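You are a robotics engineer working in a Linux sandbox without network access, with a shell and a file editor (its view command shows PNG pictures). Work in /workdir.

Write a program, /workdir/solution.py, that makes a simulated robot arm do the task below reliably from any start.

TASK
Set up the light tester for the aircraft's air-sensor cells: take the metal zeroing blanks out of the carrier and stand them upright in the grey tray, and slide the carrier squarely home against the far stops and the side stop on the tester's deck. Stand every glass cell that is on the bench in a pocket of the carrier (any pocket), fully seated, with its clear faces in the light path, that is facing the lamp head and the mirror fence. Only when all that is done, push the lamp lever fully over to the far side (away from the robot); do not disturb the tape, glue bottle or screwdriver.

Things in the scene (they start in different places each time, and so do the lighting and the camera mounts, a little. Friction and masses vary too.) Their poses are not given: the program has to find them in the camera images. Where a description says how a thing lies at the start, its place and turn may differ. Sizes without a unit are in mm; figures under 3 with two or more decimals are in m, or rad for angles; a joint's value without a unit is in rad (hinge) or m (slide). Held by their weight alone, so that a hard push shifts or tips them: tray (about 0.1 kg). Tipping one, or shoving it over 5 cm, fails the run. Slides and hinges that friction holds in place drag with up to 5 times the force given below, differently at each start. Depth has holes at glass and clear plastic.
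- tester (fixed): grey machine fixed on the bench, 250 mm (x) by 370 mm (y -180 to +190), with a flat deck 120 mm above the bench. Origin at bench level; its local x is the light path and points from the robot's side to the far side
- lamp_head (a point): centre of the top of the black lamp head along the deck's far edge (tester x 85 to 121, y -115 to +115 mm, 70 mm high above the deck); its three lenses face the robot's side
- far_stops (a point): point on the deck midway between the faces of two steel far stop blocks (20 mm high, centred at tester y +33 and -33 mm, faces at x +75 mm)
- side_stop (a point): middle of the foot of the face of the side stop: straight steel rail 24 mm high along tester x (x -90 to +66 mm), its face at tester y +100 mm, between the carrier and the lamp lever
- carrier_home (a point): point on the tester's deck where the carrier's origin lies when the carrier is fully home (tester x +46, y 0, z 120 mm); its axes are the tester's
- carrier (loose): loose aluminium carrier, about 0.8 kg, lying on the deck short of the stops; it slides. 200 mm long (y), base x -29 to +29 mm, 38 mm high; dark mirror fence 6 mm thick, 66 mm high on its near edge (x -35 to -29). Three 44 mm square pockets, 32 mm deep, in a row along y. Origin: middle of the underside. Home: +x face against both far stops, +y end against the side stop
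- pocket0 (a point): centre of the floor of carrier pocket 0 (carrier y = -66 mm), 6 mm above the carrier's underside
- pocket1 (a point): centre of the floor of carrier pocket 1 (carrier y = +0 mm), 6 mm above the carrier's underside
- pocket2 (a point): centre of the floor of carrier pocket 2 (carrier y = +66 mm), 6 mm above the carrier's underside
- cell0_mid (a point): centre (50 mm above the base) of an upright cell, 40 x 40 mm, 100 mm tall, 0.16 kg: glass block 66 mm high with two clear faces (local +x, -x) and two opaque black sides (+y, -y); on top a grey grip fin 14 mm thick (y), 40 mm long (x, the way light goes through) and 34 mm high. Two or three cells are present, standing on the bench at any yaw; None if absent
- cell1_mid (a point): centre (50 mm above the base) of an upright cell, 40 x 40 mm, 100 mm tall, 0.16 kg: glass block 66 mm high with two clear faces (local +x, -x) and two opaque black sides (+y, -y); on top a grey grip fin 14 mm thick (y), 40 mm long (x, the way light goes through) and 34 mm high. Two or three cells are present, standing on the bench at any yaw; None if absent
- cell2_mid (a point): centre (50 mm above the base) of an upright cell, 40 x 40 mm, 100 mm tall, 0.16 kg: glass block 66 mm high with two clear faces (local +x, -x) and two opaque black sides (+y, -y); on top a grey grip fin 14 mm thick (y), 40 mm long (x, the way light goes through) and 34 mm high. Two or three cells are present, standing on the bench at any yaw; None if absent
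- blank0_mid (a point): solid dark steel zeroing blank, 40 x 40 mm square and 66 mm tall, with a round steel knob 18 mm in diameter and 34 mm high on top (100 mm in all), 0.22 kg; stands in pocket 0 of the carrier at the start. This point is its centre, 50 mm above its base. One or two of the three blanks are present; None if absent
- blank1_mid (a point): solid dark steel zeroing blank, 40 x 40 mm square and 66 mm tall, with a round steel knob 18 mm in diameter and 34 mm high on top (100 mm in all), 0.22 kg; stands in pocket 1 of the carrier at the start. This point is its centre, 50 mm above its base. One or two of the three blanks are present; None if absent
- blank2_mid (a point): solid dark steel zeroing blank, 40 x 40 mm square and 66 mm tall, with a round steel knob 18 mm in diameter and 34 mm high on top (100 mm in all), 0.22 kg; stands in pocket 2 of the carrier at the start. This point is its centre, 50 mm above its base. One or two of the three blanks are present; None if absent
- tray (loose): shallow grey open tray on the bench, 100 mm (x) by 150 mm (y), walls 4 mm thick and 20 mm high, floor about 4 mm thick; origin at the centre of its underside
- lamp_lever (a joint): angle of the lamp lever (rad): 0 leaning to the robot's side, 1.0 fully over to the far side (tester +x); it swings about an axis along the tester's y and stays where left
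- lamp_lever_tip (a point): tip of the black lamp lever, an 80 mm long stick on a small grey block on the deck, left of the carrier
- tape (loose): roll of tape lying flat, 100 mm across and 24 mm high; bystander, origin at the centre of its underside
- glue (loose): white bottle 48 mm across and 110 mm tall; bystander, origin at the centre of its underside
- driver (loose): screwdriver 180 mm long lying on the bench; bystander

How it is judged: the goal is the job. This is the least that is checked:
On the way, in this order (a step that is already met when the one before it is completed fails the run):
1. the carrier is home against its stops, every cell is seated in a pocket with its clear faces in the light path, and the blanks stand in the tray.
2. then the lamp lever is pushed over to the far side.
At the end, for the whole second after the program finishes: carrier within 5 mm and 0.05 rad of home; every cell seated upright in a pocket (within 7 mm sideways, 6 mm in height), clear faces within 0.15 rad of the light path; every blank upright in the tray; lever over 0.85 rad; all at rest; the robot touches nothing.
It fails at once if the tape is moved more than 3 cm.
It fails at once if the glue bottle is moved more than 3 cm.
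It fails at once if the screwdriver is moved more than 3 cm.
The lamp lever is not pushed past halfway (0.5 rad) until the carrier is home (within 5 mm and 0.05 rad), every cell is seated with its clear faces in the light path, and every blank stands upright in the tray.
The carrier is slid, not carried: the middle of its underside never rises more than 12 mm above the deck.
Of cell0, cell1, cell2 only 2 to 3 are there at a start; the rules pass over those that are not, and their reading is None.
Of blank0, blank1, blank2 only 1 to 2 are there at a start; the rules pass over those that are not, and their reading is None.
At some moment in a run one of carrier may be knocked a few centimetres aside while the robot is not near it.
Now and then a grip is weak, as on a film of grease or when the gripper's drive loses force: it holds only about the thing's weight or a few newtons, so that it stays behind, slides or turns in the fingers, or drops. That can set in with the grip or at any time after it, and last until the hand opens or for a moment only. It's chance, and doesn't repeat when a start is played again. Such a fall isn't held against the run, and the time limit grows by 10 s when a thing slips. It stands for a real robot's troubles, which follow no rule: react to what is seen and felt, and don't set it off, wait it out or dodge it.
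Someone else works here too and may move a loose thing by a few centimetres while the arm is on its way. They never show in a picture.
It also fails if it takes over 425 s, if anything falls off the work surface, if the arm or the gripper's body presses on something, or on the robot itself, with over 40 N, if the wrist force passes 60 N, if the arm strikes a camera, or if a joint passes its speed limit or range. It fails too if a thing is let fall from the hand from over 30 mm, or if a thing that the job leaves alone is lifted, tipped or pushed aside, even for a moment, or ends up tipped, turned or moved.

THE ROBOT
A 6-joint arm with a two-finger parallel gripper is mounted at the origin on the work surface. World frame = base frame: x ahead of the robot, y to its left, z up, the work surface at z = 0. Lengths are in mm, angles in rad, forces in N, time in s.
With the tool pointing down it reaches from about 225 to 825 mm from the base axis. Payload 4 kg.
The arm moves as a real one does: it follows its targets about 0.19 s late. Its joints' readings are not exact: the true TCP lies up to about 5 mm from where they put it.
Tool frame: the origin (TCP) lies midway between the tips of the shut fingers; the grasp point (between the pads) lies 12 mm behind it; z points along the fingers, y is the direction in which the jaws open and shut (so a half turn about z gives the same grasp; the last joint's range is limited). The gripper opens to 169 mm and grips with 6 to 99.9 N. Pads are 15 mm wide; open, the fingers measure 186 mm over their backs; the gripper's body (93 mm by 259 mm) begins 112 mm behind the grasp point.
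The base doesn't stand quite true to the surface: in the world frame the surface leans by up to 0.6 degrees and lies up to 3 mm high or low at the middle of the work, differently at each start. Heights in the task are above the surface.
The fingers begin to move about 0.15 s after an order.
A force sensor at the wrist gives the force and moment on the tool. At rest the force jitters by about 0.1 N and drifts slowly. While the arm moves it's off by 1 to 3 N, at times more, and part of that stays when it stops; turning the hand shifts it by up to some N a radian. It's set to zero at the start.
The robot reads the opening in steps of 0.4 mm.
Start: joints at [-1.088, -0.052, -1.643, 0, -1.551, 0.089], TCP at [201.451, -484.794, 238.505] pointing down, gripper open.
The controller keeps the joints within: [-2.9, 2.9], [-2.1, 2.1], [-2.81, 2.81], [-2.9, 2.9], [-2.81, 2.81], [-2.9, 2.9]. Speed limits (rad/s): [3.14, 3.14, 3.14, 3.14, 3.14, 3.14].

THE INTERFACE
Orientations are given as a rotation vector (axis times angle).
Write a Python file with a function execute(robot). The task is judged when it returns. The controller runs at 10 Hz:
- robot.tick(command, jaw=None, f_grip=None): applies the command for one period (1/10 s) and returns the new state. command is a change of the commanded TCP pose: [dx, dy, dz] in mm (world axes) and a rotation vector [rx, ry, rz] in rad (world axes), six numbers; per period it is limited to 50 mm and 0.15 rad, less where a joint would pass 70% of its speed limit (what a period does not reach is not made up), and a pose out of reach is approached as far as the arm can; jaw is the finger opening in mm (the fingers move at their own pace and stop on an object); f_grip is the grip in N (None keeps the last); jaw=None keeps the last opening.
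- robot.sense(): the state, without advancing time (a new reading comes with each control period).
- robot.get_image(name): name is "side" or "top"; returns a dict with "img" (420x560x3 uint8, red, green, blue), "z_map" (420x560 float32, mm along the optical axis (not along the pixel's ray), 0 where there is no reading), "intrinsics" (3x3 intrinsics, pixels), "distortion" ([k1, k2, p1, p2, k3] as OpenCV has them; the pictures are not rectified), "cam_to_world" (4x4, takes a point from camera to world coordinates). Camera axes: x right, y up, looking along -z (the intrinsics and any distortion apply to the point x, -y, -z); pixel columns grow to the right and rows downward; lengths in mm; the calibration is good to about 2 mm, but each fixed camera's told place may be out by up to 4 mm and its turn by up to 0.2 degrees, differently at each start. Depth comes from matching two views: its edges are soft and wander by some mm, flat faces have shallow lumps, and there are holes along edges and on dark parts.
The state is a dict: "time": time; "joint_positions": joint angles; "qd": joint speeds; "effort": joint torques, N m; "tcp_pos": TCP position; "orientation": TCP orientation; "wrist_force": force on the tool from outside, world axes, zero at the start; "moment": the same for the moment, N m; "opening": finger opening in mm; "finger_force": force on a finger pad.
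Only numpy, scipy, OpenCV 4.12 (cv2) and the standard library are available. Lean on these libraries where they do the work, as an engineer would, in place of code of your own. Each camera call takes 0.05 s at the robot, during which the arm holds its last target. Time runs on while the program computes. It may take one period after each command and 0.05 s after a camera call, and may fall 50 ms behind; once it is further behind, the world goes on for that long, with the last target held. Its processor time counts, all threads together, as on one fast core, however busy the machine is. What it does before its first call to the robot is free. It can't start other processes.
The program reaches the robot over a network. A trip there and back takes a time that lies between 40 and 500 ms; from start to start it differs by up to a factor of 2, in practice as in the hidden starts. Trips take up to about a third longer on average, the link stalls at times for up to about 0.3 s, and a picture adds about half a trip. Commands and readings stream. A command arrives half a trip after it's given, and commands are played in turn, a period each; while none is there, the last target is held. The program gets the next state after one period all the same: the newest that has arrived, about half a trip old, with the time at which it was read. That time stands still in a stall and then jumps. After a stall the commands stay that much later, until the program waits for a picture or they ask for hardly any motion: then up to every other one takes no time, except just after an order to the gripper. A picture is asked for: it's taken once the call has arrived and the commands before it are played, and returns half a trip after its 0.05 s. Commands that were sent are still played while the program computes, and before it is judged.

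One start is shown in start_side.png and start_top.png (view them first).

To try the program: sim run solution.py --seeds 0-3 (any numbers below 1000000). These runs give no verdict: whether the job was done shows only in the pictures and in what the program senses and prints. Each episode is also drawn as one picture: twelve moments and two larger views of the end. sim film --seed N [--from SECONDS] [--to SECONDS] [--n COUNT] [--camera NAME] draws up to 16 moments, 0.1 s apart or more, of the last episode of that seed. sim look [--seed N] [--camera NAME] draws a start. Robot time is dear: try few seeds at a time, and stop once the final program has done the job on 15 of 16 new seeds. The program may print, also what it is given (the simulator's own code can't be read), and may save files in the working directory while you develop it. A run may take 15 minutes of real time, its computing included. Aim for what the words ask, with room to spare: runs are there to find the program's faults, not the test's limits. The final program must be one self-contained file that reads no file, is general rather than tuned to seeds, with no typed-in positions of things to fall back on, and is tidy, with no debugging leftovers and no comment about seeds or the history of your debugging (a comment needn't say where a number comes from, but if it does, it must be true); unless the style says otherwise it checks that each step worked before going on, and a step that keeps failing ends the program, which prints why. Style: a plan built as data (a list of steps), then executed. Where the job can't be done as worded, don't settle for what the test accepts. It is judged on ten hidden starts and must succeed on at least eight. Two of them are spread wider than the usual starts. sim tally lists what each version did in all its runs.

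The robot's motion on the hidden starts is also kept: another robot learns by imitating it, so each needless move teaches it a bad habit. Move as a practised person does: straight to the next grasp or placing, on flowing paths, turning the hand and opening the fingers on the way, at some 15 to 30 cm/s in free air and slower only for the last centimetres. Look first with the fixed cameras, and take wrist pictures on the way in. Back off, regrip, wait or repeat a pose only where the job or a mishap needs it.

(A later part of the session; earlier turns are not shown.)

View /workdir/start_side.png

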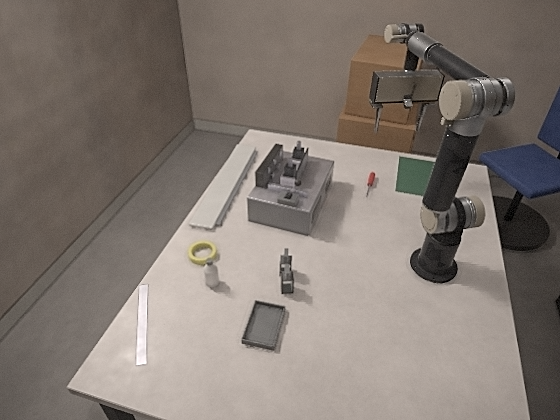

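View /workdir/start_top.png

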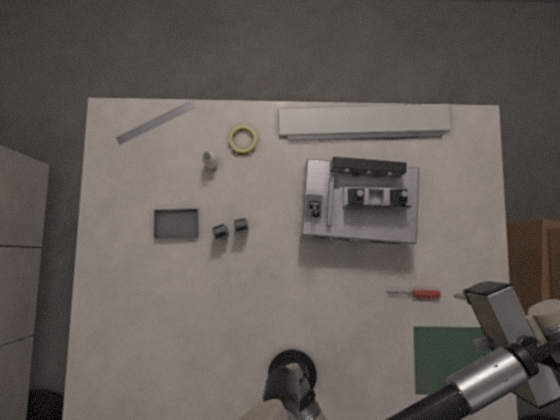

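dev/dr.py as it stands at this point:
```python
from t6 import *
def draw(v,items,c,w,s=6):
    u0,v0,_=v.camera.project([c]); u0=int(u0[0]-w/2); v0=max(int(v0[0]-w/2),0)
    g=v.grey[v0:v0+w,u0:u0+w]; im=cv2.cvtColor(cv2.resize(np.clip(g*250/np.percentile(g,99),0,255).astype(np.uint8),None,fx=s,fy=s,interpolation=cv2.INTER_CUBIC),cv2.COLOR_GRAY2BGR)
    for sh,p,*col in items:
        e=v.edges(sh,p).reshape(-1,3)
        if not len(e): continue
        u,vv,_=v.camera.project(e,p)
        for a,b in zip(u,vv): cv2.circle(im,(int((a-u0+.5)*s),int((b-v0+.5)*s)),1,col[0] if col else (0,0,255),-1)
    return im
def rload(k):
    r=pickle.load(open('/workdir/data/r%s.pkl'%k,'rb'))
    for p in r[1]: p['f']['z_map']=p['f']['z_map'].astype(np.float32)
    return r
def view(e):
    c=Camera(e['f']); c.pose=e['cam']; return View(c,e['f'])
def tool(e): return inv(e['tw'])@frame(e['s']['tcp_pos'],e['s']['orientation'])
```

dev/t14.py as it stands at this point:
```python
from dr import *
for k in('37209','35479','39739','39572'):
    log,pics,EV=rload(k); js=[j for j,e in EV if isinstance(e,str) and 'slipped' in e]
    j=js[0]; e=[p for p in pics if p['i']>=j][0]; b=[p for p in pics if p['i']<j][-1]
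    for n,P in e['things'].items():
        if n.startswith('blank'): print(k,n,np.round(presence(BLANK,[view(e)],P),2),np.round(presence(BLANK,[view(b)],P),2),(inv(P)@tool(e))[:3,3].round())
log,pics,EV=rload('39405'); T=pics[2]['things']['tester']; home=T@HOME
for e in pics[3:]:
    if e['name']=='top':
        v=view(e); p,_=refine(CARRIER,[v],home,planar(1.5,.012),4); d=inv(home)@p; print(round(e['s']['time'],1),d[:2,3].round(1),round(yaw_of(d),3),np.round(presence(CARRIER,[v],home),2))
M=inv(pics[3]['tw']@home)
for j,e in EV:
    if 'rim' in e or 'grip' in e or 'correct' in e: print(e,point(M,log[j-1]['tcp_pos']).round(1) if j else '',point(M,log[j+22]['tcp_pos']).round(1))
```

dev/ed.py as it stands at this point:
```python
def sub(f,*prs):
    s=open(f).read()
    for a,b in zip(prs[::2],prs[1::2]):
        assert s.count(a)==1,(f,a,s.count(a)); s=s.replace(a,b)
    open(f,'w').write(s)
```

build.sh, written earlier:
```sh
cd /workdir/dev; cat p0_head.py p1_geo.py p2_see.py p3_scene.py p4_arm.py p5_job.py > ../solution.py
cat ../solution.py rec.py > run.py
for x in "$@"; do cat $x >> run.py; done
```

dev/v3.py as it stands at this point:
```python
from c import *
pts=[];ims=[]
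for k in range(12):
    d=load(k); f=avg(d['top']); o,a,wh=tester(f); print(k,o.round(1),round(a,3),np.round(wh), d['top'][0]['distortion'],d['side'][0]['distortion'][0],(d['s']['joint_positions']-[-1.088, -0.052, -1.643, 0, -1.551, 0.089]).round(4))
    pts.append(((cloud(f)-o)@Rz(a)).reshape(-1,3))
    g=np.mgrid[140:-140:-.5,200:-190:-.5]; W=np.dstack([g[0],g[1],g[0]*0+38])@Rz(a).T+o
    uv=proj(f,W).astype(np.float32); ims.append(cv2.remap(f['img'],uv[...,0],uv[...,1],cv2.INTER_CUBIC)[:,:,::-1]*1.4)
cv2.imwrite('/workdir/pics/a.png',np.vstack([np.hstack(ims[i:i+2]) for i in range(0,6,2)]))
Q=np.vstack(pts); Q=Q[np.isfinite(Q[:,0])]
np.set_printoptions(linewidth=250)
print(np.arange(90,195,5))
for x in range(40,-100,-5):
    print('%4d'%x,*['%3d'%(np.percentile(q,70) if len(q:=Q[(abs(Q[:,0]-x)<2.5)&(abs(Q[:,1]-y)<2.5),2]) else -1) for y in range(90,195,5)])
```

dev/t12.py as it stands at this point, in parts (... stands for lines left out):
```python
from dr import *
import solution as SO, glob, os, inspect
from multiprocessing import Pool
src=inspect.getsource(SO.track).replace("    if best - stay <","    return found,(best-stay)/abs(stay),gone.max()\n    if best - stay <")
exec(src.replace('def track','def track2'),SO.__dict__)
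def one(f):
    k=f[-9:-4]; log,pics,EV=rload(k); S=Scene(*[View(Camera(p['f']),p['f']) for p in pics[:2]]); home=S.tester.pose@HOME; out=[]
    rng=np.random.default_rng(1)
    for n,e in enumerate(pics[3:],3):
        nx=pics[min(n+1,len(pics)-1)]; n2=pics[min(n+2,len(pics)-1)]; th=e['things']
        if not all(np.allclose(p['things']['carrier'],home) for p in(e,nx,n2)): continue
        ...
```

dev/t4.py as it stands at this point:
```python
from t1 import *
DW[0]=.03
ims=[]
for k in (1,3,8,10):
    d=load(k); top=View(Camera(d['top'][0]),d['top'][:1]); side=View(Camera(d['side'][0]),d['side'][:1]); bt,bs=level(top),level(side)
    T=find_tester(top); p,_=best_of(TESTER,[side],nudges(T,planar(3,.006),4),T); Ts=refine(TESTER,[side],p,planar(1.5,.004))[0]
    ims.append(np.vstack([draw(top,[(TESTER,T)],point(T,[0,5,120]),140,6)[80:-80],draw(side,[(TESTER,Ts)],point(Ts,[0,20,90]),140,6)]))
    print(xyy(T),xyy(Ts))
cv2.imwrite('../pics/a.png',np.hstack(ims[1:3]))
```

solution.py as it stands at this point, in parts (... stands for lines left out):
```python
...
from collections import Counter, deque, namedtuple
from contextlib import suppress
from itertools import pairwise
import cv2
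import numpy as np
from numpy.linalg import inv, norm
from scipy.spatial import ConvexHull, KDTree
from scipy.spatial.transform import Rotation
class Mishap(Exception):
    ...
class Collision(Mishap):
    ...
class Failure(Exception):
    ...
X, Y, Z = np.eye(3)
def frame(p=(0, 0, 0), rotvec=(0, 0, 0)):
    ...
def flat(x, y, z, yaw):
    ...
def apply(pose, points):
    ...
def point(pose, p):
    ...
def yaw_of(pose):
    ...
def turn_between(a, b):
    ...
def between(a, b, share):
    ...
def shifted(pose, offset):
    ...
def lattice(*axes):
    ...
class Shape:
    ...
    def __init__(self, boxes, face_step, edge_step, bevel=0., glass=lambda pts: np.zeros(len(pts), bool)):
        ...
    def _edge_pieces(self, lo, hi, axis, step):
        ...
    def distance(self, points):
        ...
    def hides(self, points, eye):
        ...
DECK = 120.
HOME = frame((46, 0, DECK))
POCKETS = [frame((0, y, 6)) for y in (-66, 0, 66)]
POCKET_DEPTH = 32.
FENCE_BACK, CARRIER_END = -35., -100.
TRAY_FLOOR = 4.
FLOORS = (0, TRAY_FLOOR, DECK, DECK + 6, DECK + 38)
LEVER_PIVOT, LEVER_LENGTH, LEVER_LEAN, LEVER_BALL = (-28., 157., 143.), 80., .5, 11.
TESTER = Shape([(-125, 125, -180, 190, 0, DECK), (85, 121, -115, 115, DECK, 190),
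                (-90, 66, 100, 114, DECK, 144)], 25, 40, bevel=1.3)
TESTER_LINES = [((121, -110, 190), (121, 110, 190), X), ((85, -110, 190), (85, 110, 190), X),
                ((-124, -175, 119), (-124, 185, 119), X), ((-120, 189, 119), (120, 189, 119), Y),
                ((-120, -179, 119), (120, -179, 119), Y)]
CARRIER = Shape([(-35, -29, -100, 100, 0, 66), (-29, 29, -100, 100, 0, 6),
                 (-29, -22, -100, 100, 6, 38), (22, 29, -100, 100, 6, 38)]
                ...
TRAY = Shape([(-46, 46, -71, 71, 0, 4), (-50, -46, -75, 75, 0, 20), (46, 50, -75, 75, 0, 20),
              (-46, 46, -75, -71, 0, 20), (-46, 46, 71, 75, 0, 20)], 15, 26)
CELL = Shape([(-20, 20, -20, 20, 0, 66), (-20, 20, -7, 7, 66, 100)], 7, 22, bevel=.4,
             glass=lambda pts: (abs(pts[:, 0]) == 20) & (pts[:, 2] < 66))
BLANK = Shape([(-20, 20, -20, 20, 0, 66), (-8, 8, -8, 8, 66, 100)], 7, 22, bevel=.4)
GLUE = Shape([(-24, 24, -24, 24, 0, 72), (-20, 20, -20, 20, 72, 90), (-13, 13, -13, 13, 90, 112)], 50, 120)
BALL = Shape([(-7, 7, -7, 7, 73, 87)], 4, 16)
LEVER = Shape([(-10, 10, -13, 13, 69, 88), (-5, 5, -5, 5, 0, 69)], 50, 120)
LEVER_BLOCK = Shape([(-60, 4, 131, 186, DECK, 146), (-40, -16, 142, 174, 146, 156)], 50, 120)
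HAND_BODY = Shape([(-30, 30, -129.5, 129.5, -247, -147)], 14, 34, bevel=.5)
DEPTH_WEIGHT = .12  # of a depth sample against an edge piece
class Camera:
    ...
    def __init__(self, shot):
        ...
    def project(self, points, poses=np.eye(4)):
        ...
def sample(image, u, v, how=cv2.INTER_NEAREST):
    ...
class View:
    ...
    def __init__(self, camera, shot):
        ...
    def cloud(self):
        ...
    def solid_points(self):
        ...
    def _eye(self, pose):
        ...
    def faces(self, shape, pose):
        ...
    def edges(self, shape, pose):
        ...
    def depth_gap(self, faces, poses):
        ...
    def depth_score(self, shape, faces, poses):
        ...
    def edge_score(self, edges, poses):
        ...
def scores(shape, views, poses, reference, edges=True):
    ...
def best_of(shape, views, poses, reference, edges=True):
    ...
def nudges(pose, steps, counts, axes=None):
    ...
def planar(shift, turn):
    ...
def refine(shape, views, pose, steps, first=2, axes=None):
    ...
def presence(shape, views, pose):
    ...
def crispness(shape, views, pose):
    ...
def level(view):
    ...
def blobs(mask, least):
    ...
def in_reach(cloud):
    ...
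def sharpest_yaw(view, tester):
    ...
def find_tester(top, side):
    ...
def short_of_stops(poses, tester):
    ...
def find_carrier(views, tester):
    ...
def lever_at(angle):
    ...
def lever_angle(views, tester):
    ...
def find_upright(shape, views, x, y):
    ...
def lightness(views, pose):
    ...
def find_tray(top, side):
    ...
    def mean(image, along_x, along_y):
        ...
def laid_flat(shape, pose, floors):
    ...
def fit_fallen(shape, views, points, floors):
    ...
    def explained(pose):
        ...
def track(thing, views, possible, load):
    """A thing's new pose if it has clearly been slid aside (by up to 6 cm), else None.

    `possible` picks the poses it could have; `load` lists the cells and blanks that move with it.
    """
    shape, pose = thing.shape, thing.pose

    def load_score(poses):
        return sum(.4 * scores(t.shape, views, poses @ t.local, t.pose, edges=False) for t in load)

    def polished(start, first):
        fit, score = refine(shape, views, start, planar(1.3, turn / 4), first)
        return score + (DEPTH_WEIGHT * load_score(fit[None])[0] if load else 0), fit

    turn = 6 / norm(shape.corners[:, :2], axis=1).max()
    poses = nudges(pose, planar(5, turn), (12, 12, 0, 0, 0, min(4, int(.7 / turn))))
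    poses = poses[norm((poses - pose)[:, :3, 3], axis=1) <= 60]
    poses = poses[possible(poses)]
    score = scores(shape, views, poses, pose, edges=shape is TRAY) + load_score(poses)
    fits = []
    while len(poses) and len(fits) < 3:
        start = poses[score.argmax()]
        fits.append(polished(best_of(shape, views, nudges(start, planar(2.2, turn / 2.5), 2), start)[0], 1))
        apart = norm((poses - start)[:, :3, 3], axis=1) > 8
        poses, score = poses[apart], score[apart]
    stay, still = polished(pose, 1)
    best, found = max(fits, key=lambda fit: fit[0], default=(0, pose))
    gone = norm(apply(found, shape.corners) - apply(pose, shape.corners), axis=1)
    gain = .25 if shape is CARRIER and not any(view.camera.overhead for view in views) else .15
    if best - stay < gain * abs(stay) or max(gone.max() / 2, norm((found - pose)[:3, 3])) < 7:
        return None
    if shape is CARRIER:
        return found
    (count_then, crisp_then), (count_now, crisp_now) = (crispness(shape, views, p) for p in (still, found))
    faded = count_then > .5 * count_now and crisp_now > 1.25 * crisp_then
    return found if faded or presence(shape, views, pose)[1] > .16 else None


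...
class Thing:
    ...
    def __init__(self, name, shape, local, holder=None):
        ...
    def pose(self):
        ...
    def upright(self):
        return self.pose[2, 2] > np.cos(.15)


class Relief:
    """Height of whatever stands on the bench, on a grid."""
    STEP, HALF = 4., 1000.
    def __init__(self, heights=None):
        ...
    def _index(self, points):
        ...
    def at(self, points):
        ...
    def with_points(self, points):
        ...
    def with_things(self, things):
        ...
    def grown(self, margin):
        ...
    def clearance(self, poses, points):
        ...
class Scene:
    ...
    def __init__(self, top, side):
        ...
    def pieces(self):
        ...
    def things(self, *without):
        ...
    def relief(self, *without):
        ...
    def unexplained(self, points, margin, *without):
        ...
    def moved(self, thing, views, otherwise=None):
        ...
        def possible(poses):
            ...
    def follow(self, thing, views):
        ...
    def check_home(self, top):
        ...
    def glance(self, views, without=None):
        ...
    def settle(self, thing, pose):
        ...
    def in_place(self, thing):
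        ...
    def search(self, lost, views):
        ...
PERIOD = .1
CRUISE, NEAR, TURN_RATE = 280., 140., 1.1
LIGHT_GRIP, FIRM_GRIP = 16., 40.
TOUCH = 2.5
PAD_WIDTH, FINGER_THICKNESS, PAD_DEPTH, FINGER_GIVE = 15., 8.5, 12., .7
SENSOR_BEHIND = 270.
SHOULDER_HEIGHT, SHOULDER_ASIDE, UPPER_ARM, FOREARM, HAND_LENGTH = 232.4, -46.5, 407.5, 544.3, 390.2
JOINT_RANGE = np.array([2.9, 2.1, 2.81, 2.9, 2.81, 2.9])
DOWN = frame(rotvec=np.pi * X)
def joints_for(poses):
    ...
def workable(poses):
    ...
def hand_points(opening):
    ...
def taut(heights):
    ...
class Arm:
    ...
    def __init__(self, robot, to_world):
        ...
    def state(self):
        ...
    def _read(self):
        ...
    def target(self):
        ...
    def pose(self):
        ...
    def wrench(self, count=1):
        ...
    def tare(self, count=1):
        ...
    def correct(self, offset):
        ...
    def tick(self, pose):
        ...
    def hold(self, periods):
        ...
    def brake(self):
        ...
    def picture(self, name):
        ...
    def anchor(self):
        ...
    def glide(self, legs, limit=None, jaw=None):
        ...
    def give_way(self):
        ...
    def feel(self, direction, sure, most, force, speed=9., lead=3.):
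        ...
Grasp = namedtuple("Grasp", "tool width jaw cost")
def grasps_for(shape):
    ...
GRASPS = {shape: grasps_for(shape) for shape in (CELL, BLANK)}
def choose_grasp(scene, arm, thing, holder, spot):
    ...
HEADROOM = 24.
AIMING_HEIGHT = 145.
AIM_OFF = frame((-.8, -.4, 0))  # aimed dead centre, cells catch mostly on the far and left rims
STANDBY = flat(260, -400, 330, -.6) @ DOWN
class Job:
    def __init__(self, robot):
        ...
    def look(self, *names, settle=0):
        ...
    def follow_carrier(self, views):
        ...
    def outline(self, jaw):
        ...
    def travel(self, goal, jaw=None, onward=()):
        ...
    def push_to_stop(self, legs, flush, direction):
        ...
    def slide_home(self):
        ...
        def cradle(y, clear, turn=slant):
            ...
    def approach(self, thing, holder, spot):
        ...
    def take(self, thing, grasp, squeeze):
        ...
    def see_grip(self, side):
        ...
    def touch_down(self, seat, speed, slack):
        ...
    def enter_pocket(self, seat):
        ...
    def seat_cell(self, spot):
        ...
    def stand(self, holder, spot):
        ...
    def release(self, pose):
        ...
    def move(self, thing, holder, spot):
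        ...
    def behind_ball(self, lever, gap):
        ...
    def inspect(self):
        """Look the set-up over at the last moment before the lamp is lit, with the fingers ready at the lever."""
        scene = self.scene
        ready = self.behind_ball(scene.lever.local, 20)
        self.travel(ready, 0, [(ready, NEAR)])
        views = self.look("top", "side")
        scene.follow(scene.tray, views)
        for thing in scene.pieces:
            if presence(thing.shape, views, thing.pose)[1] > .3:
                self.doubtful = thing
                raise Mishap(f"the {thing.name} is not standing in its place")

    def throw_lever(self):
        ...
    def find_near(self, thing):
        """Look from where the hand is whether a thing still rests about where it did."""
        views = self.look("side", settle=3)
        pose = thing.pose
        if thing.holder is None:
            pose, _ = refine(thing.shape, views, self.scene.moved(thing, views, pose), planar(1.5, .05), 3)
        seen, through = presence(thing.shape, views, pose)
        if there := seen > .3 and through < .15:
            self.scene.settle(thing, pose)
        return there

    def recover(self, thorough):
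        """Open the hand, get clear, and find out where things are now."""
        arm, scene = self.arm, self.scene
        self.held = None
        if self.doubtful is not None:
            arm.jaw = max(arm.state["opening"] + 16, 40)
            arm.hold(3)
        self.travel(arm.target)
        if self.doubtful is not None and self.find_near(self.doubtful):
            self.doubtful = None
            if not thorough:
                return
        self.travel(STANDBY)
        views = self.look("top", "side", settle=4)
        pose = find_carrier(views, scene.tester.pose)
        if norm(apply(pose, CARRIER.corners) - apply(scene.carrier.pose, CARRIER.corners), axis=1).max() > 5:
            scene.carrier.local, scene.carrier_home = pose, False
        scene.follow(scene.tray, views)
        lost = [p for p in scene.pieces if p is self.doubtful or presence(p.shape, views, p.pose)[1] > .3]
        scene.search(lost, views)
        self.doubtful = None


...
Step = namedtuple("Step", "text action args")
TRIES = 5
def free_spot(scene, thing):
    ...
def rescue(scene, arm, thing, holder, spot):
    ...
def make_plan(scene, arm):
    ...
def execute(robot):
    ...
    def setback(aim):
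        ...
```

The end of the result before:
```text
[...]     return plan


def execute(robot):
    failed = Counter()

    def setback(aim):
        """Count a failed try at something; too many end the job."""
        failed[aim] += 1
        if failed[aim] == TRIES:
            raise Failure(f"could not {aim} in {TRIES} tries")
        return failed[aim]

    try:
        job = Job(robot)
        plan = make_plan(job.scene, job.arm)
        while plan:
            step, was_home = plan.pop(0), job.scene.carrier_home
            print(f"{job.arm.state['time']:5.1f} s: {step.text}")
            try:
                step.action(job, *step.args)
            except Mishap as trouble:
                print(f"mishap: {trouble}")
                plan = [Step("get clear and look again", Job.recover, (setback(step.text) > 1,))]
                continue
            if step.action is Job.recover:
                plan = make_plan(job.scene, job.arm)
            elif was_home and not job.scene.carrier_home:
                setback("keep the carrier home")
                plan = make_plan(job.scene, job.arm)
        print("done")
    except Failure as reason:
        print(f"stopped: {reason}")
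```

```bash
cd /workdir/dev; cat > t14.py <<'E'
from dr import *
import glob
A=[];P=[]
for f in glob.glob('../data/r*.pkl'):
    log,pics,EV=rload(f[-9:-4]); home=pics[2]['things']['tester']@HOME
    for e in pics[3:]:
        th=e['things']
        if e['name']!='side' or not np.allclose(th['carrier'],home,atol=3) or norm((tool(e)-home)[:2,3])>130 or e['held']: continue
        for p in POCKETS:
            occ=[n for n in th if n[:4] in('blan','cell') and norm((th[n]-home@p)[:3,3])<9]
            if not occ: A.append(presence(BLANK,[view(e)],home@p))
            elif occ[0][0]=='b': P.append(presence(BLANK,[view(e)],home@p))
for n,a in(('absent',A),('present',P)):
    a=np.array(a); print(n,len(a),np.sort(a[:,1]/a[:,0]).round(2), a[:,0].min())
E
python3 t14.py
```

```text
absent 78 [ 2.25  3.27  3.3   3.46  3.5   4.    4.17  4.41  4.56  4.6   4.74  4.86  5.    5.    5.    5.    5.14  5.25  5.3   5.36  5.56  5.57  5.6   5.6   5.67  5.77  5.83  6.    6.12  6.2   6.4   6.45  6.73
  6.85  6.93  7.09  7.09  7.18  7.33  7.4   7.9   7.92  8.54  8.57  8.57  8.7   8.86  8.89  9.12  9.29  9.33  9.45  9.5   9.6   9.67  9.71 10.2  10.29 11.   11.17 11.33 11.43 11.43 11.67 11.67 11.8
 12.   13.17 14.   14.   14.6  18.75 20.   27.33 40.     inf   inf   inf] 0.0
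present 54 [0.   0.01 0.03 0.05 0.05 0.06 0.07 0.07 0.08 0.09 0.09 0.1  0.11 0.11 0.11 0.11 0.12 0.12 0.12 0.13 0.14 0.14 0.14 0.15 0.16 0.16 0.17 0.18 0.19 0.19 0.19 0.2  0.2  0.2  0.2  0.21 0.21 0.22 0.22
 0.23 0.23 0.23 0.24 0.26 0.27 0.27 0.32 0.38 0.4  0.42 0.44 0.48 0.53 0.69] 0.22404371584699453
/workdir/dev/t14.py:14: RuntimeWarning: divide by zero encountered in divide
  a=np.array(a); print(n,len(a),np.sort(a[:,1]/a[:,0]).round(2), a[:,0].min())
```

```bash
cd /workdir/dev; python3 - <<'E'
from ed import sub
sub('p5_job.py','if there := seen > .3 and through < .15:','if there := seen > .2 and through < min(.2, .6 * seen):',
'''        if self.doubtful is not None and self.find_near(self.doubtful):
''','''        if self.doubtful is not None and (self.doubtful.holder or not thorough) and self.find_near(self.doubtful):
''','''            if presence(thing.shape, views, thing.pose)[1] > .3:
                self.doubtful = thing''','''            if thing.missing(views):
                self.doubtful = thing''','''        lost = [p for p in scene.pieces if p is self.doubtful or presence(p.shape, views, p.pose)[1] > .3]
        scene.search(lost, views)
''','''        scene.search([p for p in scene.pieces if p is self.doubtful or p.missing(views)], views)
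''','''        """Open the hand, get clear, and find out where things are now."""
''','''        """Open the hand, get clear, and find out where things are now: if need be, with the arm out of the way."""
''')
sub('p3_scene.py','''        return self.pose[2, 2] > np.cos(.15)
''','''        return self.pose[2, 2] > np.cos(.15)

    def missing(self, views):
        seen, through = presence(self.shape, views, self.pose)
        return through > max(.3, .8 * seen)
''')
E
sh build.sh; cd ..; awk 'length>120' solution.py; md5sum solution.py; sim run solution.py --seeds 100-103
```

```text
40c80f57a139a6ffd7b905394706d0a2  solution.py
seed 100: ran (65.59 s, 1.56 s of it while the program computed)
  peaks (forces smoothed over 0.04 s; joint_speed as a share of its limit): {'wrist_N': 24.97, 'joint_speed': 0.42}; upsets: ['carrier knocked at 19.3 s']
  printed:
      0.9 s: slide the carrier home
     11.3 s: stand the blank 2 in the tray
     19.8 s: seat the cell 2
     31.3 s: seat the cell 1
     44.4 s: seat the cell 0
     57.2 s: inspect the set-up
     59.9 s: push the lamp lever over
    the lever stands at 1.10 rad
    done
seed 101: ran (86.48 s, 1.67 s of it while the program computed)
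  peaks (forces smoothed over 0.04 s; joint_speed as a share of its limit): {'wrist_N': 25.32, 'joint_speed': 0.44}; upsets: ['carrier knocked at 35.5 s']
  printed:
      1.3 s: slide the carrier home
     12.0 s: stand the blank 1 in the tray
     21.3 s: seat the cell 1
     34.2 s: seat the cell 0
    the carrier has been moved by 32 mm
     37.5 s: slide the carrier home
     48.5 s: seat the cell 0
     63.5 s: seat the cell 2
     77.3 s: inspect the set-up
     80.4 s: push the lamp lever over
    the lever stands at 0.97 rad
    done
seed 102: ran (78.73 s, 1.94 s of it while the program computed)
  peaks (forces smoothed over 0.04 s; joint_speed as a share of its limit): {'wrist_N': 24.68, 'joint_speed': 0.48}; upsets: ['cell0 was moved 26 mm at 16.4 s', 'carrier knocked at 59.7 s']
  printed:
      0.9 s: slide the carrier home
     11.1 s: stand the blank 1 in the tray
     19.7 s: seat the cell 0
    the cell 0 has been moved by 27 mm
    the cell 0 is on the pocket's rim
    the cell 0 is on the pocket's rim
     36.8 s: stand the blank 2 in the tray
     44.9 s: seat the cell 2
    the cell 2 is on the pocket's rim
     58.6 s: seat the cell 1
     70.6 s: inspect the set-up
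     73.1 s: push the lamp lever over
    the lever stands at 0.95 rad
    done
seed 103: ran (93.27 s, 2.02 s of it while the program computed)
  peaks (forces smoothed over 0.04 s; joint_speed as a share of its limit): {'wrist_N': 22.38, 'joint_speed': 0.43}; upsets: ['cell0 was moved 18 mm at 16.2 s', 'carrier knocked at 37.1 s']
  printed:
      1.0 s: slide the carrier home
     10.5 s: stand the blank 0 in the tray
     19.8 s: seat the cell 0
    the cell 0 has been moved by 16 mm
     33.2 s: stand the blank 2 in the tray
     42.2 s: seat the cell 2
    the carrier has come off its stops
     44.5 s: slide the carrier home
     54.3 s: seat the cell 2
    mishap: it slipped out of the fingers
     60.2 s: get clear and look again
     61.7 s: seat the cell 1
     72.4 s: seat the cell 2
     84.7 s: inspect the set-up
     87.4 s: push the lamp lever over
    the lever stands at 1.02 rad
    done
seed 100 drawn, picture: /workdir/pics/film_54_100.png
seed 101 drawn, picture: /workdir/pics/film_54_101.png
seed 102 drawn, picture: /workdir/pics/film_54_102.png
seed 103 drawn, picture: /workdir/pics/film_54_103.png
4 run
```

```bash
cd /workdir; cat > dev/ends.py <<'E'
import sys,glob,cv2,numpy as np,os
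out=[]
for s in sys.argv[1:]:
    f=max(glob.glob('/workdir/pics/film_*_%s.png'%s),key=os.path.getmtime); im=cv2.imread(f)[675:,600:]
    c=cv2.resize(im[120:420,170:420],None,fx=1.8,fy=1.8,interpolation=cv2.INTER_CUBIC); c=np.clip(c*(235/np.percentile(c,97)),0,255).astype(np.uint8); cv2.putText(c,s,(5,25),0,.9,(0,0,255),2); out.append(c)
cv2.imwrite('/workdir/pics/a.png',np.hstack(out))
E
python3 dev/ends.py 100 101 102 103
```

View /workdir/pics/a.png

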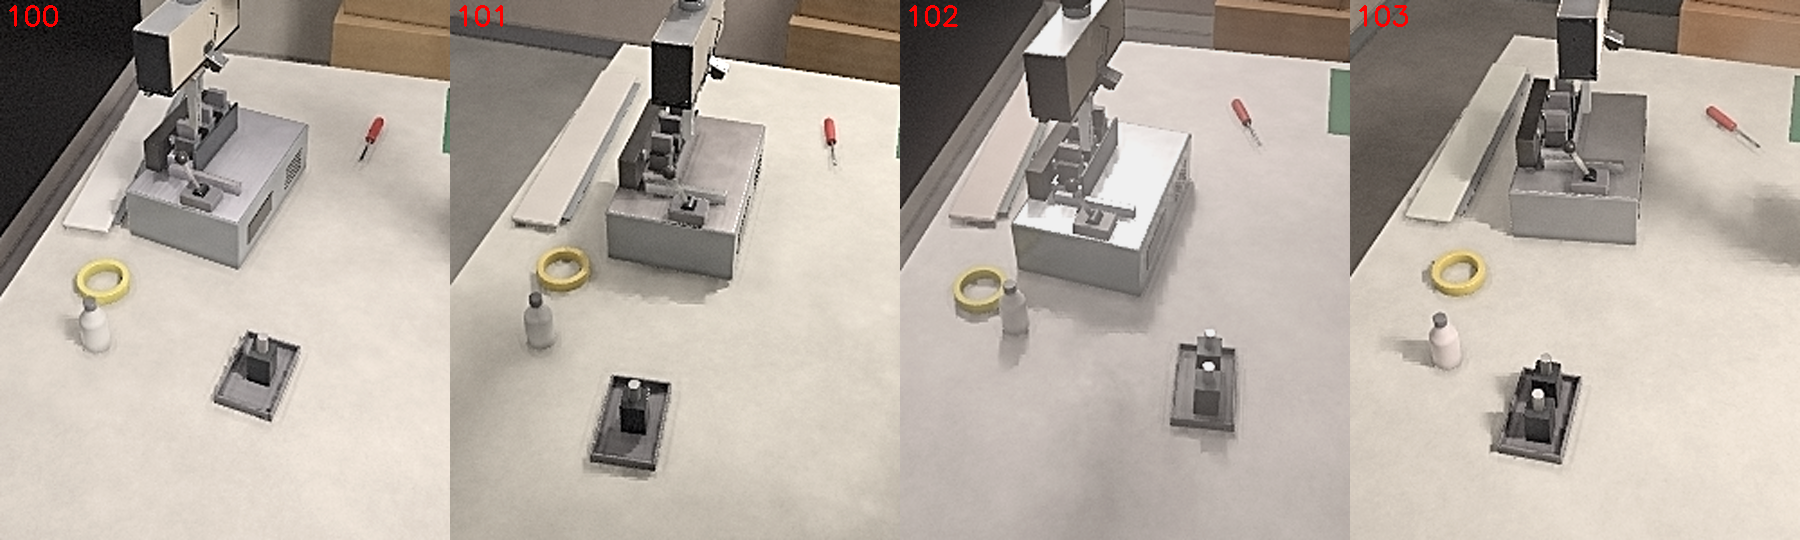

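```bash
cd /workdir; sim run solution.py --seeds 104-107 | grep -v drawn; python3 dev/ends.py 104 105 106 107
```

View /workdir/pics/a.png

```text
seed 104: ran (82.83 s, 1.51 s of it while the program computed)
  peaks (forces smoothed over 0.04 s; joint_speed as a share of its limit): {'wrist_N': 24.76, 'joint_speed': 0.22}; upsets: ['carrier knocked at 49.6 s']
  printed:
      1.0 s: slide the carrier home
     11.4 s: stand the blank 0 in the tray
     20.4 s: seat the cell 1
    the cell 1 is on the pocket's rim
    the cell 1 is on the pocket's rim
    the cell 1 is on the pocket's rim
     38.8 s: slide the carrier home
     47.9 s: seat the cell 0
    the carrier has been moved by 42 mm
     51.1 s: slide the carrier home
     61.4 s: seat the cell 0
     74.5 s: inspect the set-up
     77.0 s: push the lamp lever over
    the lever stands at 1.05 rad
    done
seed 105: ran (57.36 s, 1.21 s of it while the program computed)
  peaks (forces smoothed over 0.04 s; joint_speed as a share of its limit): {'wrist_N': 28.33, 'joint_speed': 0.45}; upsets: ['cell0 was moved 29 mm at 22.1 s', 'carrier knocked at 50.1 s']
  printed:
      1.2 s: slide the carrier home
     12.0 s: stand the blank 0 in the tray
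     20.9 s: seat the cell 0
    the cell 0 has been moved by 30 mm
     35.3 s: seat the cell 1
     48.6 s: inspect the set-up
     51.3 s: push the lamp lever over
    the lever stands at 1.00 rad
    done
seed 106: ran (87.98 s, 1.43 s of it while the program computed)
  peaks (forces smoothed over 0.04 s; joint_speed as a share of its limit): {'wrist_N': 24.38, 'joint_speed': 0.39}; upsets: ['carrier knocked at 52.4 s']
  printed:
      1.5 s: slide the carrier home
     11.9 s: stand the blank 2 in the tray
     21.5 s: seat the cell 2
     35.6 s: seat the cell 0
     49.7 s: seat the cell 1
    the carrier has been moved by 18 mm
     52.9 s: slide the carrier home
     64.1 s: seat the cell 1
     78.8 s: inspect the set-up
     81.8 s: push the lamp lever over
    the lever stands at 0.97 rad
    done
seed 107: ran (145.32 s, 1.65 s of it while the program computed)
  peaks (forces smoothed over 0.04 s; joint_speed as a share of its limit): {'wrist_N': 23.01, 'joint_speed': 0.48}; upsets: ['carrier knocked at 18.8 s']
  printed:
      1.0 s: slide the carrier home
     11.2 s: stand the blank 0 in the tray
     20.2 s: seat the cell 2
    the cell 2 is on the pocket's rim
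    the cell 2 is on the pocket's rim
    the cell 2 is on the pocket's rim
    the cell 2 is on the pocket's rim
    the cell 2 is on the pocket's rim
    the cell 2 is on the pocket's rim
    the cell 2 is on the pocket's rim
    the cell 2 is on the pocket's rim
    the cell 2 is on the pocket's rim
    the cell 2 is on the pocket's rim
    the cell 2: it would not go into the pocket
    the cell 2 is on the pocket's rim
    the cell 2 is on the pocket's rim
    the cell 2 is on the pocket's rim
    the cell 2 is on the pocket's rim
    the cell 2 is on the pocket's rim
    the cell 2 is on the pocket's rim
    the cell 2 is on the pocket's rim
    the cell 2 is on the pocket's rim
    the cell 2 is on the pocket's rim
    the cell 2 is on the pocket's rim
    the cell 2: it would not go into the pocket
    mishap: it had to be stood on the bench
     81.1 s: get clear and look again
     82.8 s: seat the cell 2
    the carrier has been moved by 23 mm
     84.2 s: slide the carrier home
     94.5 s: seat the cell 2
    108.1 s: seat the cell 1
    120.8 s: seat the cell 0
    the cell 0 is on the pocket's rim
    136.6 s: inspect the set-up
    139.4 s: push the lamp lever over
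    the lever stands at 0.95 rad
    done
4 run
```

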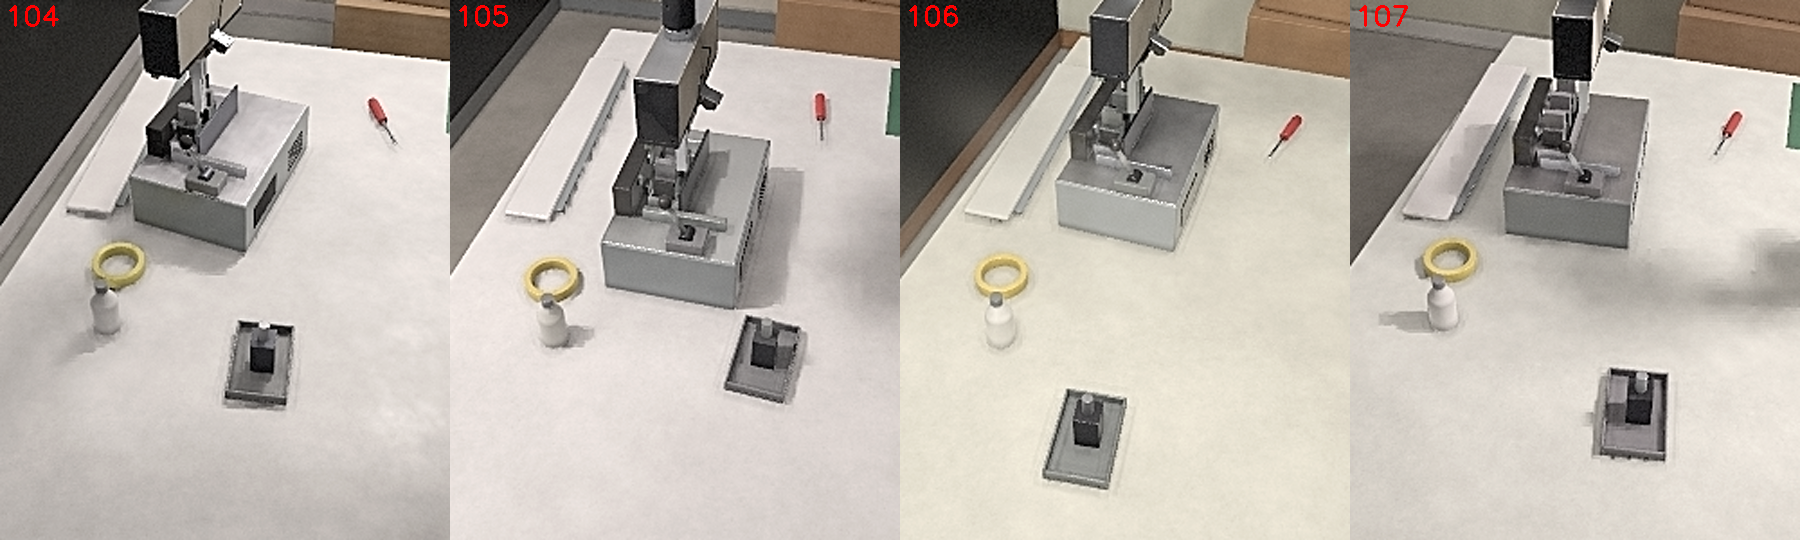

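```bash
cd /workdir; sim film --seed 105 --from 49.6 --to 57.3 --n 4 --camera side; sim run dev/run.py --seeds 107,104 | grep -v drawn | uniq -c
```

```text
picture: /workdir/pics/part_3_105.png
      1 seed 107: ran (140.9 s, 2.01 s of it while the program computed)
      1   peaks (forces smoothed over 0.04 s; joint_speed as a share of its limit): {'wrist_N': 23.03, 'joint_speed': 0.48}; upsets: ['carrier knocked at 18.8 s']
      1   printed:
      1       1.1 s: slide the carrier home
      1        correct [1.8  0.17 0.  ]
      1        correct [-0.33  3.5   0.  ]
      1        correct [ 0.    0.   -2.55]
      1      11.3 s: stand the blank 0 in the tray
      1      20.4 s: seat the cell 2
      1        grip [ 0.56  0.   -0.  ] [-0.  0. -0.]
      8     the cell 2 is on the pocket's rim
      1     the cell 2: it would not go into the pocket
      1        grip [-0.3 -0.  -0. ] [-0.  0.  0.]
     10     the cell 2 is on the pocket's rim
      1     the cell 2: it would not go into the pocket
      1     mishap: it had to be stood on the bench
      1      76.8 s: get clear and look again
      1      78.3 s: seat the cell 2
      1     the carrier has been moved by 22 mm
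      1      79.8 s: slide the carrier home
      1        correct [0.09 0.01 0.  ]
      1        correct [ 0.04 -0.45 -0.  ]
      1      90.1 s: seat the cell 2
      1        grip [ 0. -0.  0.] [ 0. -0.  0.]
      1     103.5 s: seat the cell 1
      1        grip [1.85 0.   0.  ] [-0.  0.  0.]
      1     116.2 s: seat the cell 0
      1        grip [-1.04  0.   -0.6 ] [-0. -0.  0.]
      1     the cell 0 is on the pocket's rim
      1     132.1 s: inspect the set-up
      1     134.9 s: push the lamp lever over
      1     the lever stands at 0.97 rad
      1     done
      1     rec 36187
      1 seed 104: ran (70.43 s, 1.69 s of it while the program computed)
      1   peaks (forces smoothed over 0.04 s; joint_speed as a share of its limit): {'wrist_N': 24.72, 'joint_speed': 0.22}; upsets: ['carrier knocked at 29.8 s']
      1   printed:
      1       1.1 s: slide the carrier home
      1        correct [-2.97  0.43 -0.  ]
      1        correct [0.77 5.26 0.  ]
      1        correct [0.   0.   5.05]
      1      11.4 s: stand the blank 0 in the tray
      1     mishap: it slipped out of the fingers
      1      15.7 s: get clear and look again
      1      17.3 s: stand the blank 0 in the tray
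      1      25.8 s: seat the cell 1
      1     the carrier has been moved by 51 mm
      1        grip [-2.25  0.   -0.  ] [ 0.  0. -0.]
      1      39.1 s: slide the carrier home
      1        correct [ 0.04 -0.01  0.  ]
      1        correct [-0.13 -0.88 -0.  ]
      1      48.9 s: seat the cell 0
      1        grip [0.56 0.   0.  ] [-0.  0.  0.]
      1      62.1 s: inspect the set-up
      1      64.5 s: push the lamp lever over
      1     the lever stands at 1.02 rad
      1     done
      1     rec 39386
      1 2 run
```

```bash
cd /workdir/dev; cat > t17.py <<'E'
from dr import *
import solution as SO, inspect
src=inspect.getsource(SO.track).replace("    gain = .25","    return found,(best-stay)/abs(stay),gone.max()\n    gain = .25")
exec(src.replace('def track','def track2'),SO.__dict__)
log,pics,EV=rload(sys.argv[1]); S=Scene(*[View(Camera(p['f']),p['f']) for p in pics[:2]]); home=S.home; ims=[]
for n,e in enumerate(pics[2:],2):
    th=e['things']; S.carrier.local=th['carrier']
    for p in S.pieces: S.settle(p,th[p.name] if p.name!=e['held'] and p.name in th else frame((0,900,0)))
    v=[view(e)]; fd,g,gone=SO.track2(S.carrier,v,lambda P:short_of_stops(P,S.tester.pose),[t for t in S.pieces if t.holder is S.carrier])
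    p,_=refine(CARRIER,v,home,planar(1.5,.012),4)
    print(round(e['s']['time'],1),e['name'],(inv(home)@tool(e))[:3,3].round(),np.round(presence(CARRIER,v,S.carrier.pose),2),'gain %.2f'%g,(inv(home)@fd)[:2,3].round(1),round(yaw_of(inv(home)@fd),3),'local',(inv(home)@p)[:2,3].round(1),round(presence(CARRIER,v,p)[0],2))
    if n in eval(sys.argv[2]): ims.append(draw(v[0],[(CARRIER,S.carrier.pose),(CARRIER,fd,(0,255,0))],point(home,(0,0,20)),110,5))
cv2.imwrite('../pics/a.png',np.hstack(ims))
E
python3 t17.py 36187 "(5,6,7)"
```

View /workdir/pics/a.png

View /workdir/pics/part_3_105.png

```text
3.9 side [-103.  -58.   90.] [0.49 0.19] gain 0.07 [-41.2 -55.9] 0.156 local [ 6.9 -8.3] 0.09
12.9 side [ -0. -66. 132.] [0.53 0.1 ] gain 0.04 [ 0.  -4.1] 0.006 local [ 0.2 -4.1] 0.46
18.5 side [-227.  563.  -12.] [0.59 0.08] gain -0.04 [ 0.3 -6.1] 0.006 local [ 0.3 -6.3] 0.5
22.5 side [ 13. 434.   5.] [0.28 0.3 ] gain 0.03 [  0.9 -29.2] 0.004 local [ 0.9 -7.7] 0.25
22.9 top [ 13. 434.   4.] [0.39 0.24] gain 0.25 [  1.1 -21.9] -0.002 local [ 1.1 -3.6] 0.43
27.4 side [ -0.  67. 230.] [0.29 0.37] gain 0.17 [  0.7 -28.8] 0.001 local [ 0.3 -7.7] 0.32
48.7 side [  1.  66. 228.] [0.24 0.39] gain 0.20 [  0.5 -29.1] 0.001 local [ 0.6 -7.7] 0.28
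75.3 side [-72. 442. -18.] [0. 0.] gain 0.37 [ 6.4 -2.7] -0.078 local [ 1.1 -7.7] 0.0
78.3 side [-72. 443. -30.] [0.   0.01] gain 0.33 [ -0.6 -22.1] 0.027 local [ 1.1 -6.2] 0.0
79.4 side [-72. 438.   3.] [0. 0.] gain inf [20.3  7.1] 0.071 local [7.5 6.9] 0.0
79.8 top [-71. 437.   4.] [0.35 0.31] gain 0.27 [  0.  -21.7] 0.024 local [-0.7 -2.6] 0.4
83.0 side [-60. -23.  90.] [0.51 0.15] gain 0.03 [ -0.  -29.6] 0.031 local [-0.8 -7.6] 0.23
93.2 side [-71. 437.   7.] [0. 0.] gain 4.79 [ 5.7 10.4] -0.075 local [7.5 6.9] 0.02
93.7 top [-71. 437.   4.] [0.81 0.01] gain 0.03 [1.3 3.3] -0.004 local [1.5 3.4] 0.81
98.2 side [ -0.  66. 230.] [0.56 0.13] gain 0.01 [ 0.7 -5.1] -0.001 local [ 0.7 -5.4] 0.43
105.9 side [-98. 305.   6.] [0.01 0.01] gain 0.19 [-21.5  -6.3] 0.194 local [1.5 4.5] 0.04
106.3 top [-99. 305.   4.] [0.71 0.  ] gain 0.01 [1.6 2. ] -0.008 local [1.5 3.2] 0.73
110.9 side [ -0.   0. 230.] [0.38 0.1 ] gain 0.02 [1.  2.6] 0.001 local [ 1.  -7.2] 0.33
118.8 side [-168.  264.   11.] [0.3  0.07] gain 0.01 [ 1.  -5.8] -0.004 local [ 1.  -5.9] 0.27
119.2 top [-168.  264.    8.] [0.6 0. ] gain -0.02 [2.9 3.5] -0.027 local [2.6 3.9] 0.53
124.0 side [  6. -64. 231.] [0.27 0.09] gain -0.01 [0.8 1.8] 0.001 local [ 1.  -6.8] 0.24
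134.5 top [-148.  155.   84.] [0.39 0.  ] gain 0.00 [1.4 3.3] -0.017 local [1.5 3.3] 0.37
134.9 side [-148.  155.   83.] [0.26 0.07] gain 0.01 [ 0.3 -5.7] -0.02 local [ 0.4 -4.3] 0.24
139.4 side [-69. 153. 172.] [0.25 0.01] gain 0.00 [ 1.9 -0.1] 0.043 local [1.7 0.6] 0.22
<string>:29: RuntimeWarning: divide by zero encountered in scalar divide
```

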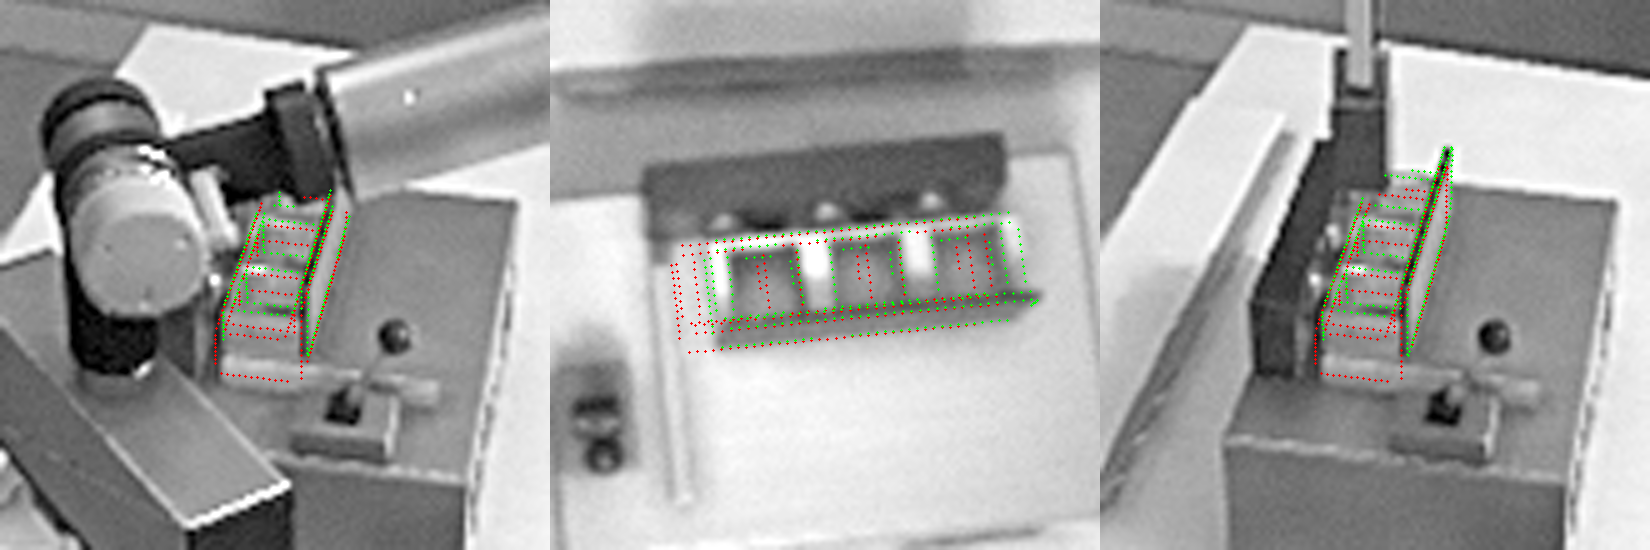

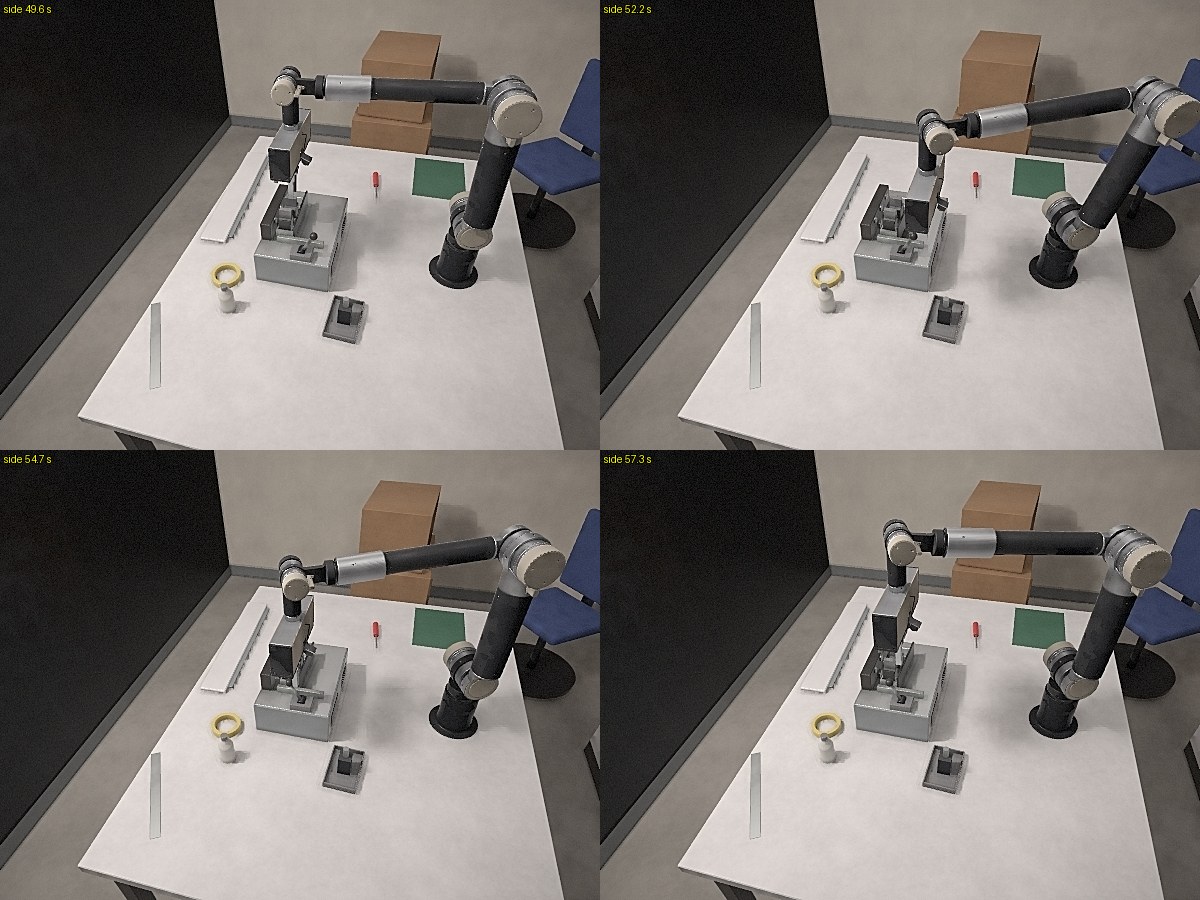

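```bash
cd /workdir/dev; cat > t12.py <<'E'
from dr import *
import solution as SO, glob, os, inspect, warnings
warnings.simplefilter('ignore')
from multiprocessing import Pool
src=inspect.getsource(SO.track).replace("    gain = .25","    return found,(best-stay)/abs(stay),still\n    gain = .25")
exec(src.replace('def track','def track2'),SO.__dict__)
def one(f):
    k=f[-9:-4]; log,pics,EV=rload(k); S=Scene(*[View(Camera(p['f']),p['f']) for p in pics[:2]]); home=S.home; out=[]
    for n,e in enumerate(pics[3:],3):
        th=e['things']
        if not np.allclose(th['carrier'],home,atol=3): continue
        v=[view(e)]; s,thr=presence(CARRIER,v,home)
        if s+thr<.3: continue
        for d in (0,12,22):
            S.carrier.local=home
            for p in S.pieces: S.settle(p,th[p.name] if p.name!=e['held'] and p.name in th else frame((0,900,0)))
            S.carrier.local=home@flat(0,-d,0,0)
            fd,g,still=SO.track2(S.carrier,v,lambda P:short_of_stops(P,S.tester.pose),[t for t in S.pieces if t.holder is S.carrier])
            a=presence(CARRIER,v,S.carrier.pose); b=presence(CARRIER,v,fd)
            out.append((k,e['name'],d,e['s']['time'],g,(b[0]-b[1]-a[0]+a[1])/sum(a),norm((fd-S.carrier.pose)[:3,3]),a[1],*(inv(home)@fd)[:2,3],norm((tool(e)-home)[:2,3])))
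    return out
if __name__=='__main__':
    with Pool(4) as P: R=[r for o in P.map(one,glob.glob('../data/r*.pkl')) for r in o]
    np.set_printoptions(suppress=True,linewidth=200)
    for cam in('side','top'):
      for d in (0,12,22):
        a=np.array([r[4:] for r in R if r[1]==cam and r[2]==d]); q=[0,10,50,90,100]; print(cam,d,len(a),'gain',np.percentile(a[:,0],q).round(2),'agree',np.percentile(a[:,1],q).round(2))
    for r in R:
        if r[2]==0 and r[6]>7 and (r[4]>.06 or r[5]>.2): print(r[:2],np.round(r[3:],2))
E
OMP_NUM_THREADS=1 python3 t12.py
```

```text
side 0 197 gain [-0.11 -0.01  0.    0.13  1.1 ] agree [-0.43 -0.09  0.06  0.72  1.34]
side 12 197 gain [-0.19  0.03  0.11  0.24  1.16] agree [-0.13  0.14  0.39  0.91  1.79]
side 22 197 gain [-0.05  0.12  0.27  0.47  1.43] agree [-0.14  0.28  0.77  1.28  2.03]
top 0 48 gain [-0.02 -0.    0.    0.1   0.59] agree [-0.22 -0.03  0.06  0.47  1.15]
top 12 48 gain [0.06 0.1  0.22 0.3  0.73] agree [0.02 0.36 0.56 0.74 1.08]
top 22 48 gain [-0.01  0.15  0.24  0.32  0.68] agree [-0.03  0.73  0.97  1.14  1.33]
('37859', 'side') [ 34.88   0.2    0.69  20.62   0.26  -0.63 -20.61 369.52]
('36789', 'top') [ 45.58   0.59   1.05  39.88   0.48 -39.87  -0.79 378.84]
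('36789', 'side') [ 71.68   0.14  -0.01   7.54   0.     7.25   2.09 206.33]
('36973', 'side') [ 51.35   0.12   0.77  21.99   0.2    4.14 -21.6  228.54]
('36973', 'side') [ 52.54   0.23   0.38  28.82   0.1    2.51 -28.71 292.87]
('36973', 'side') [ 56.74   0.14   0.77  21.16   0.2    4.01 -20.78   0.77]
('37867', 'side') [ 48.55   0.86   1.28  47.67   0.29 -47.67   0.28 469.92]
('37867', 'top') [ 49.01   0.42   0.96  45.66   0.51 -45.66   0.79 469.19]
('34544', 'side') [12.51 -0.02  0.82  8.23  0.26  5.93 -5.7  65.65]
('34544', 'side') [ 17.43   0.     0.77  23.8    0.27 -23.8   -0.36 355.77]
('34544', 'side') [ 26.59   0.48   0.94  24.7    0.29 -24.57  -2.57   1.54]
('34544', 'side') [ 85.49   0.06   0.67   7.91   0.1    7.86   0.91 419.27]
('34544', 'side') [ 89.18   0.04   0.52  10.31   0.14   5.54  -8.69 557.34]
('35479', 'side') [ 68.79   0.09   0.7    7.31   0.17   6.18  -3.91 170.77]
('39405', 'side') [ 21.02   0.19   0.15   7.91   0.02   7.87  -0.76 400.01]
('39572', 'top') [ 57.77   0.31   0.95  27.11   0.26   1.67 -27.05 445.31]
('39572', 'side') [ 58.12   0.18   0.72  17.79   0.24   0.61 -17.78 445.3 ]
('36579', 'side') [ 47.98   0.95   0.8   45.5    0.43 -31.58 -32.75 473.1 ]
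('36579', 'side') [ 52.92   1.1    0.76  40.56   0.43 -31.47 -25.59   0.52]
('36187', 'side') [ 22.5    0.03   0.67  29.23   0.3    0.89 -29.22 434.58]
('36187', 'top') [ 22.9    0.25   1.01  21.96   0.24   1.07 -21.94 434.2 ]
('36187', 'side') [ 27.45   0.17   0.72  28.81   0.37   0.7  -28.8   66.8 ]
('36187', 'side') [ 48.72   0.2    0.71  29.14   0.39   0.54 -29.14  66.32]
('36187', 'top') [ 79.85   0.27   1.15  21.71   0.31   0.04 -21.71 442.88]
('36173', 'side') [ 31.31   0.1   -0.04  57.61   0.05   3.58 -57.5  509.39]
('36318', 'side') [44.2   0.03  0.42 10.35  0.12  4.31 -9.41  0.73]
('36382', 'side') [ 40.52   0.7    0.63  38.77   0.44 -38.77  -0.   305.71]
('36382', 'side') [ 41.38   0.92   0.75  38.79   0.49 -38.79  -0.65 324.63]
('36382', 'side') [ 45.64   0.78   0.9   39.27   0.44 -39.26  -0.45   0.62]
('39739', 'side') [ 18.3    0.09   0.43  13.36   0.22   5.   -12.4   65.67]
('39739', 'side') [ 23.58   0.12   0.39  14.26   0.18   5.64 -13.1  633.51]
('39739', 'side') [ 27.4    0.13   0.97   9.56   0.2    6.05  -7.4  417.3 ]
('39739', 'side') [ 44.22   0.89   0.77  58.22   0.31 -19.42 -54.88   0.43]
('39386', 'side') [ 32.58   0.65   1.34  50.79   0.53 -50.73  -2.51  67.56]
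```

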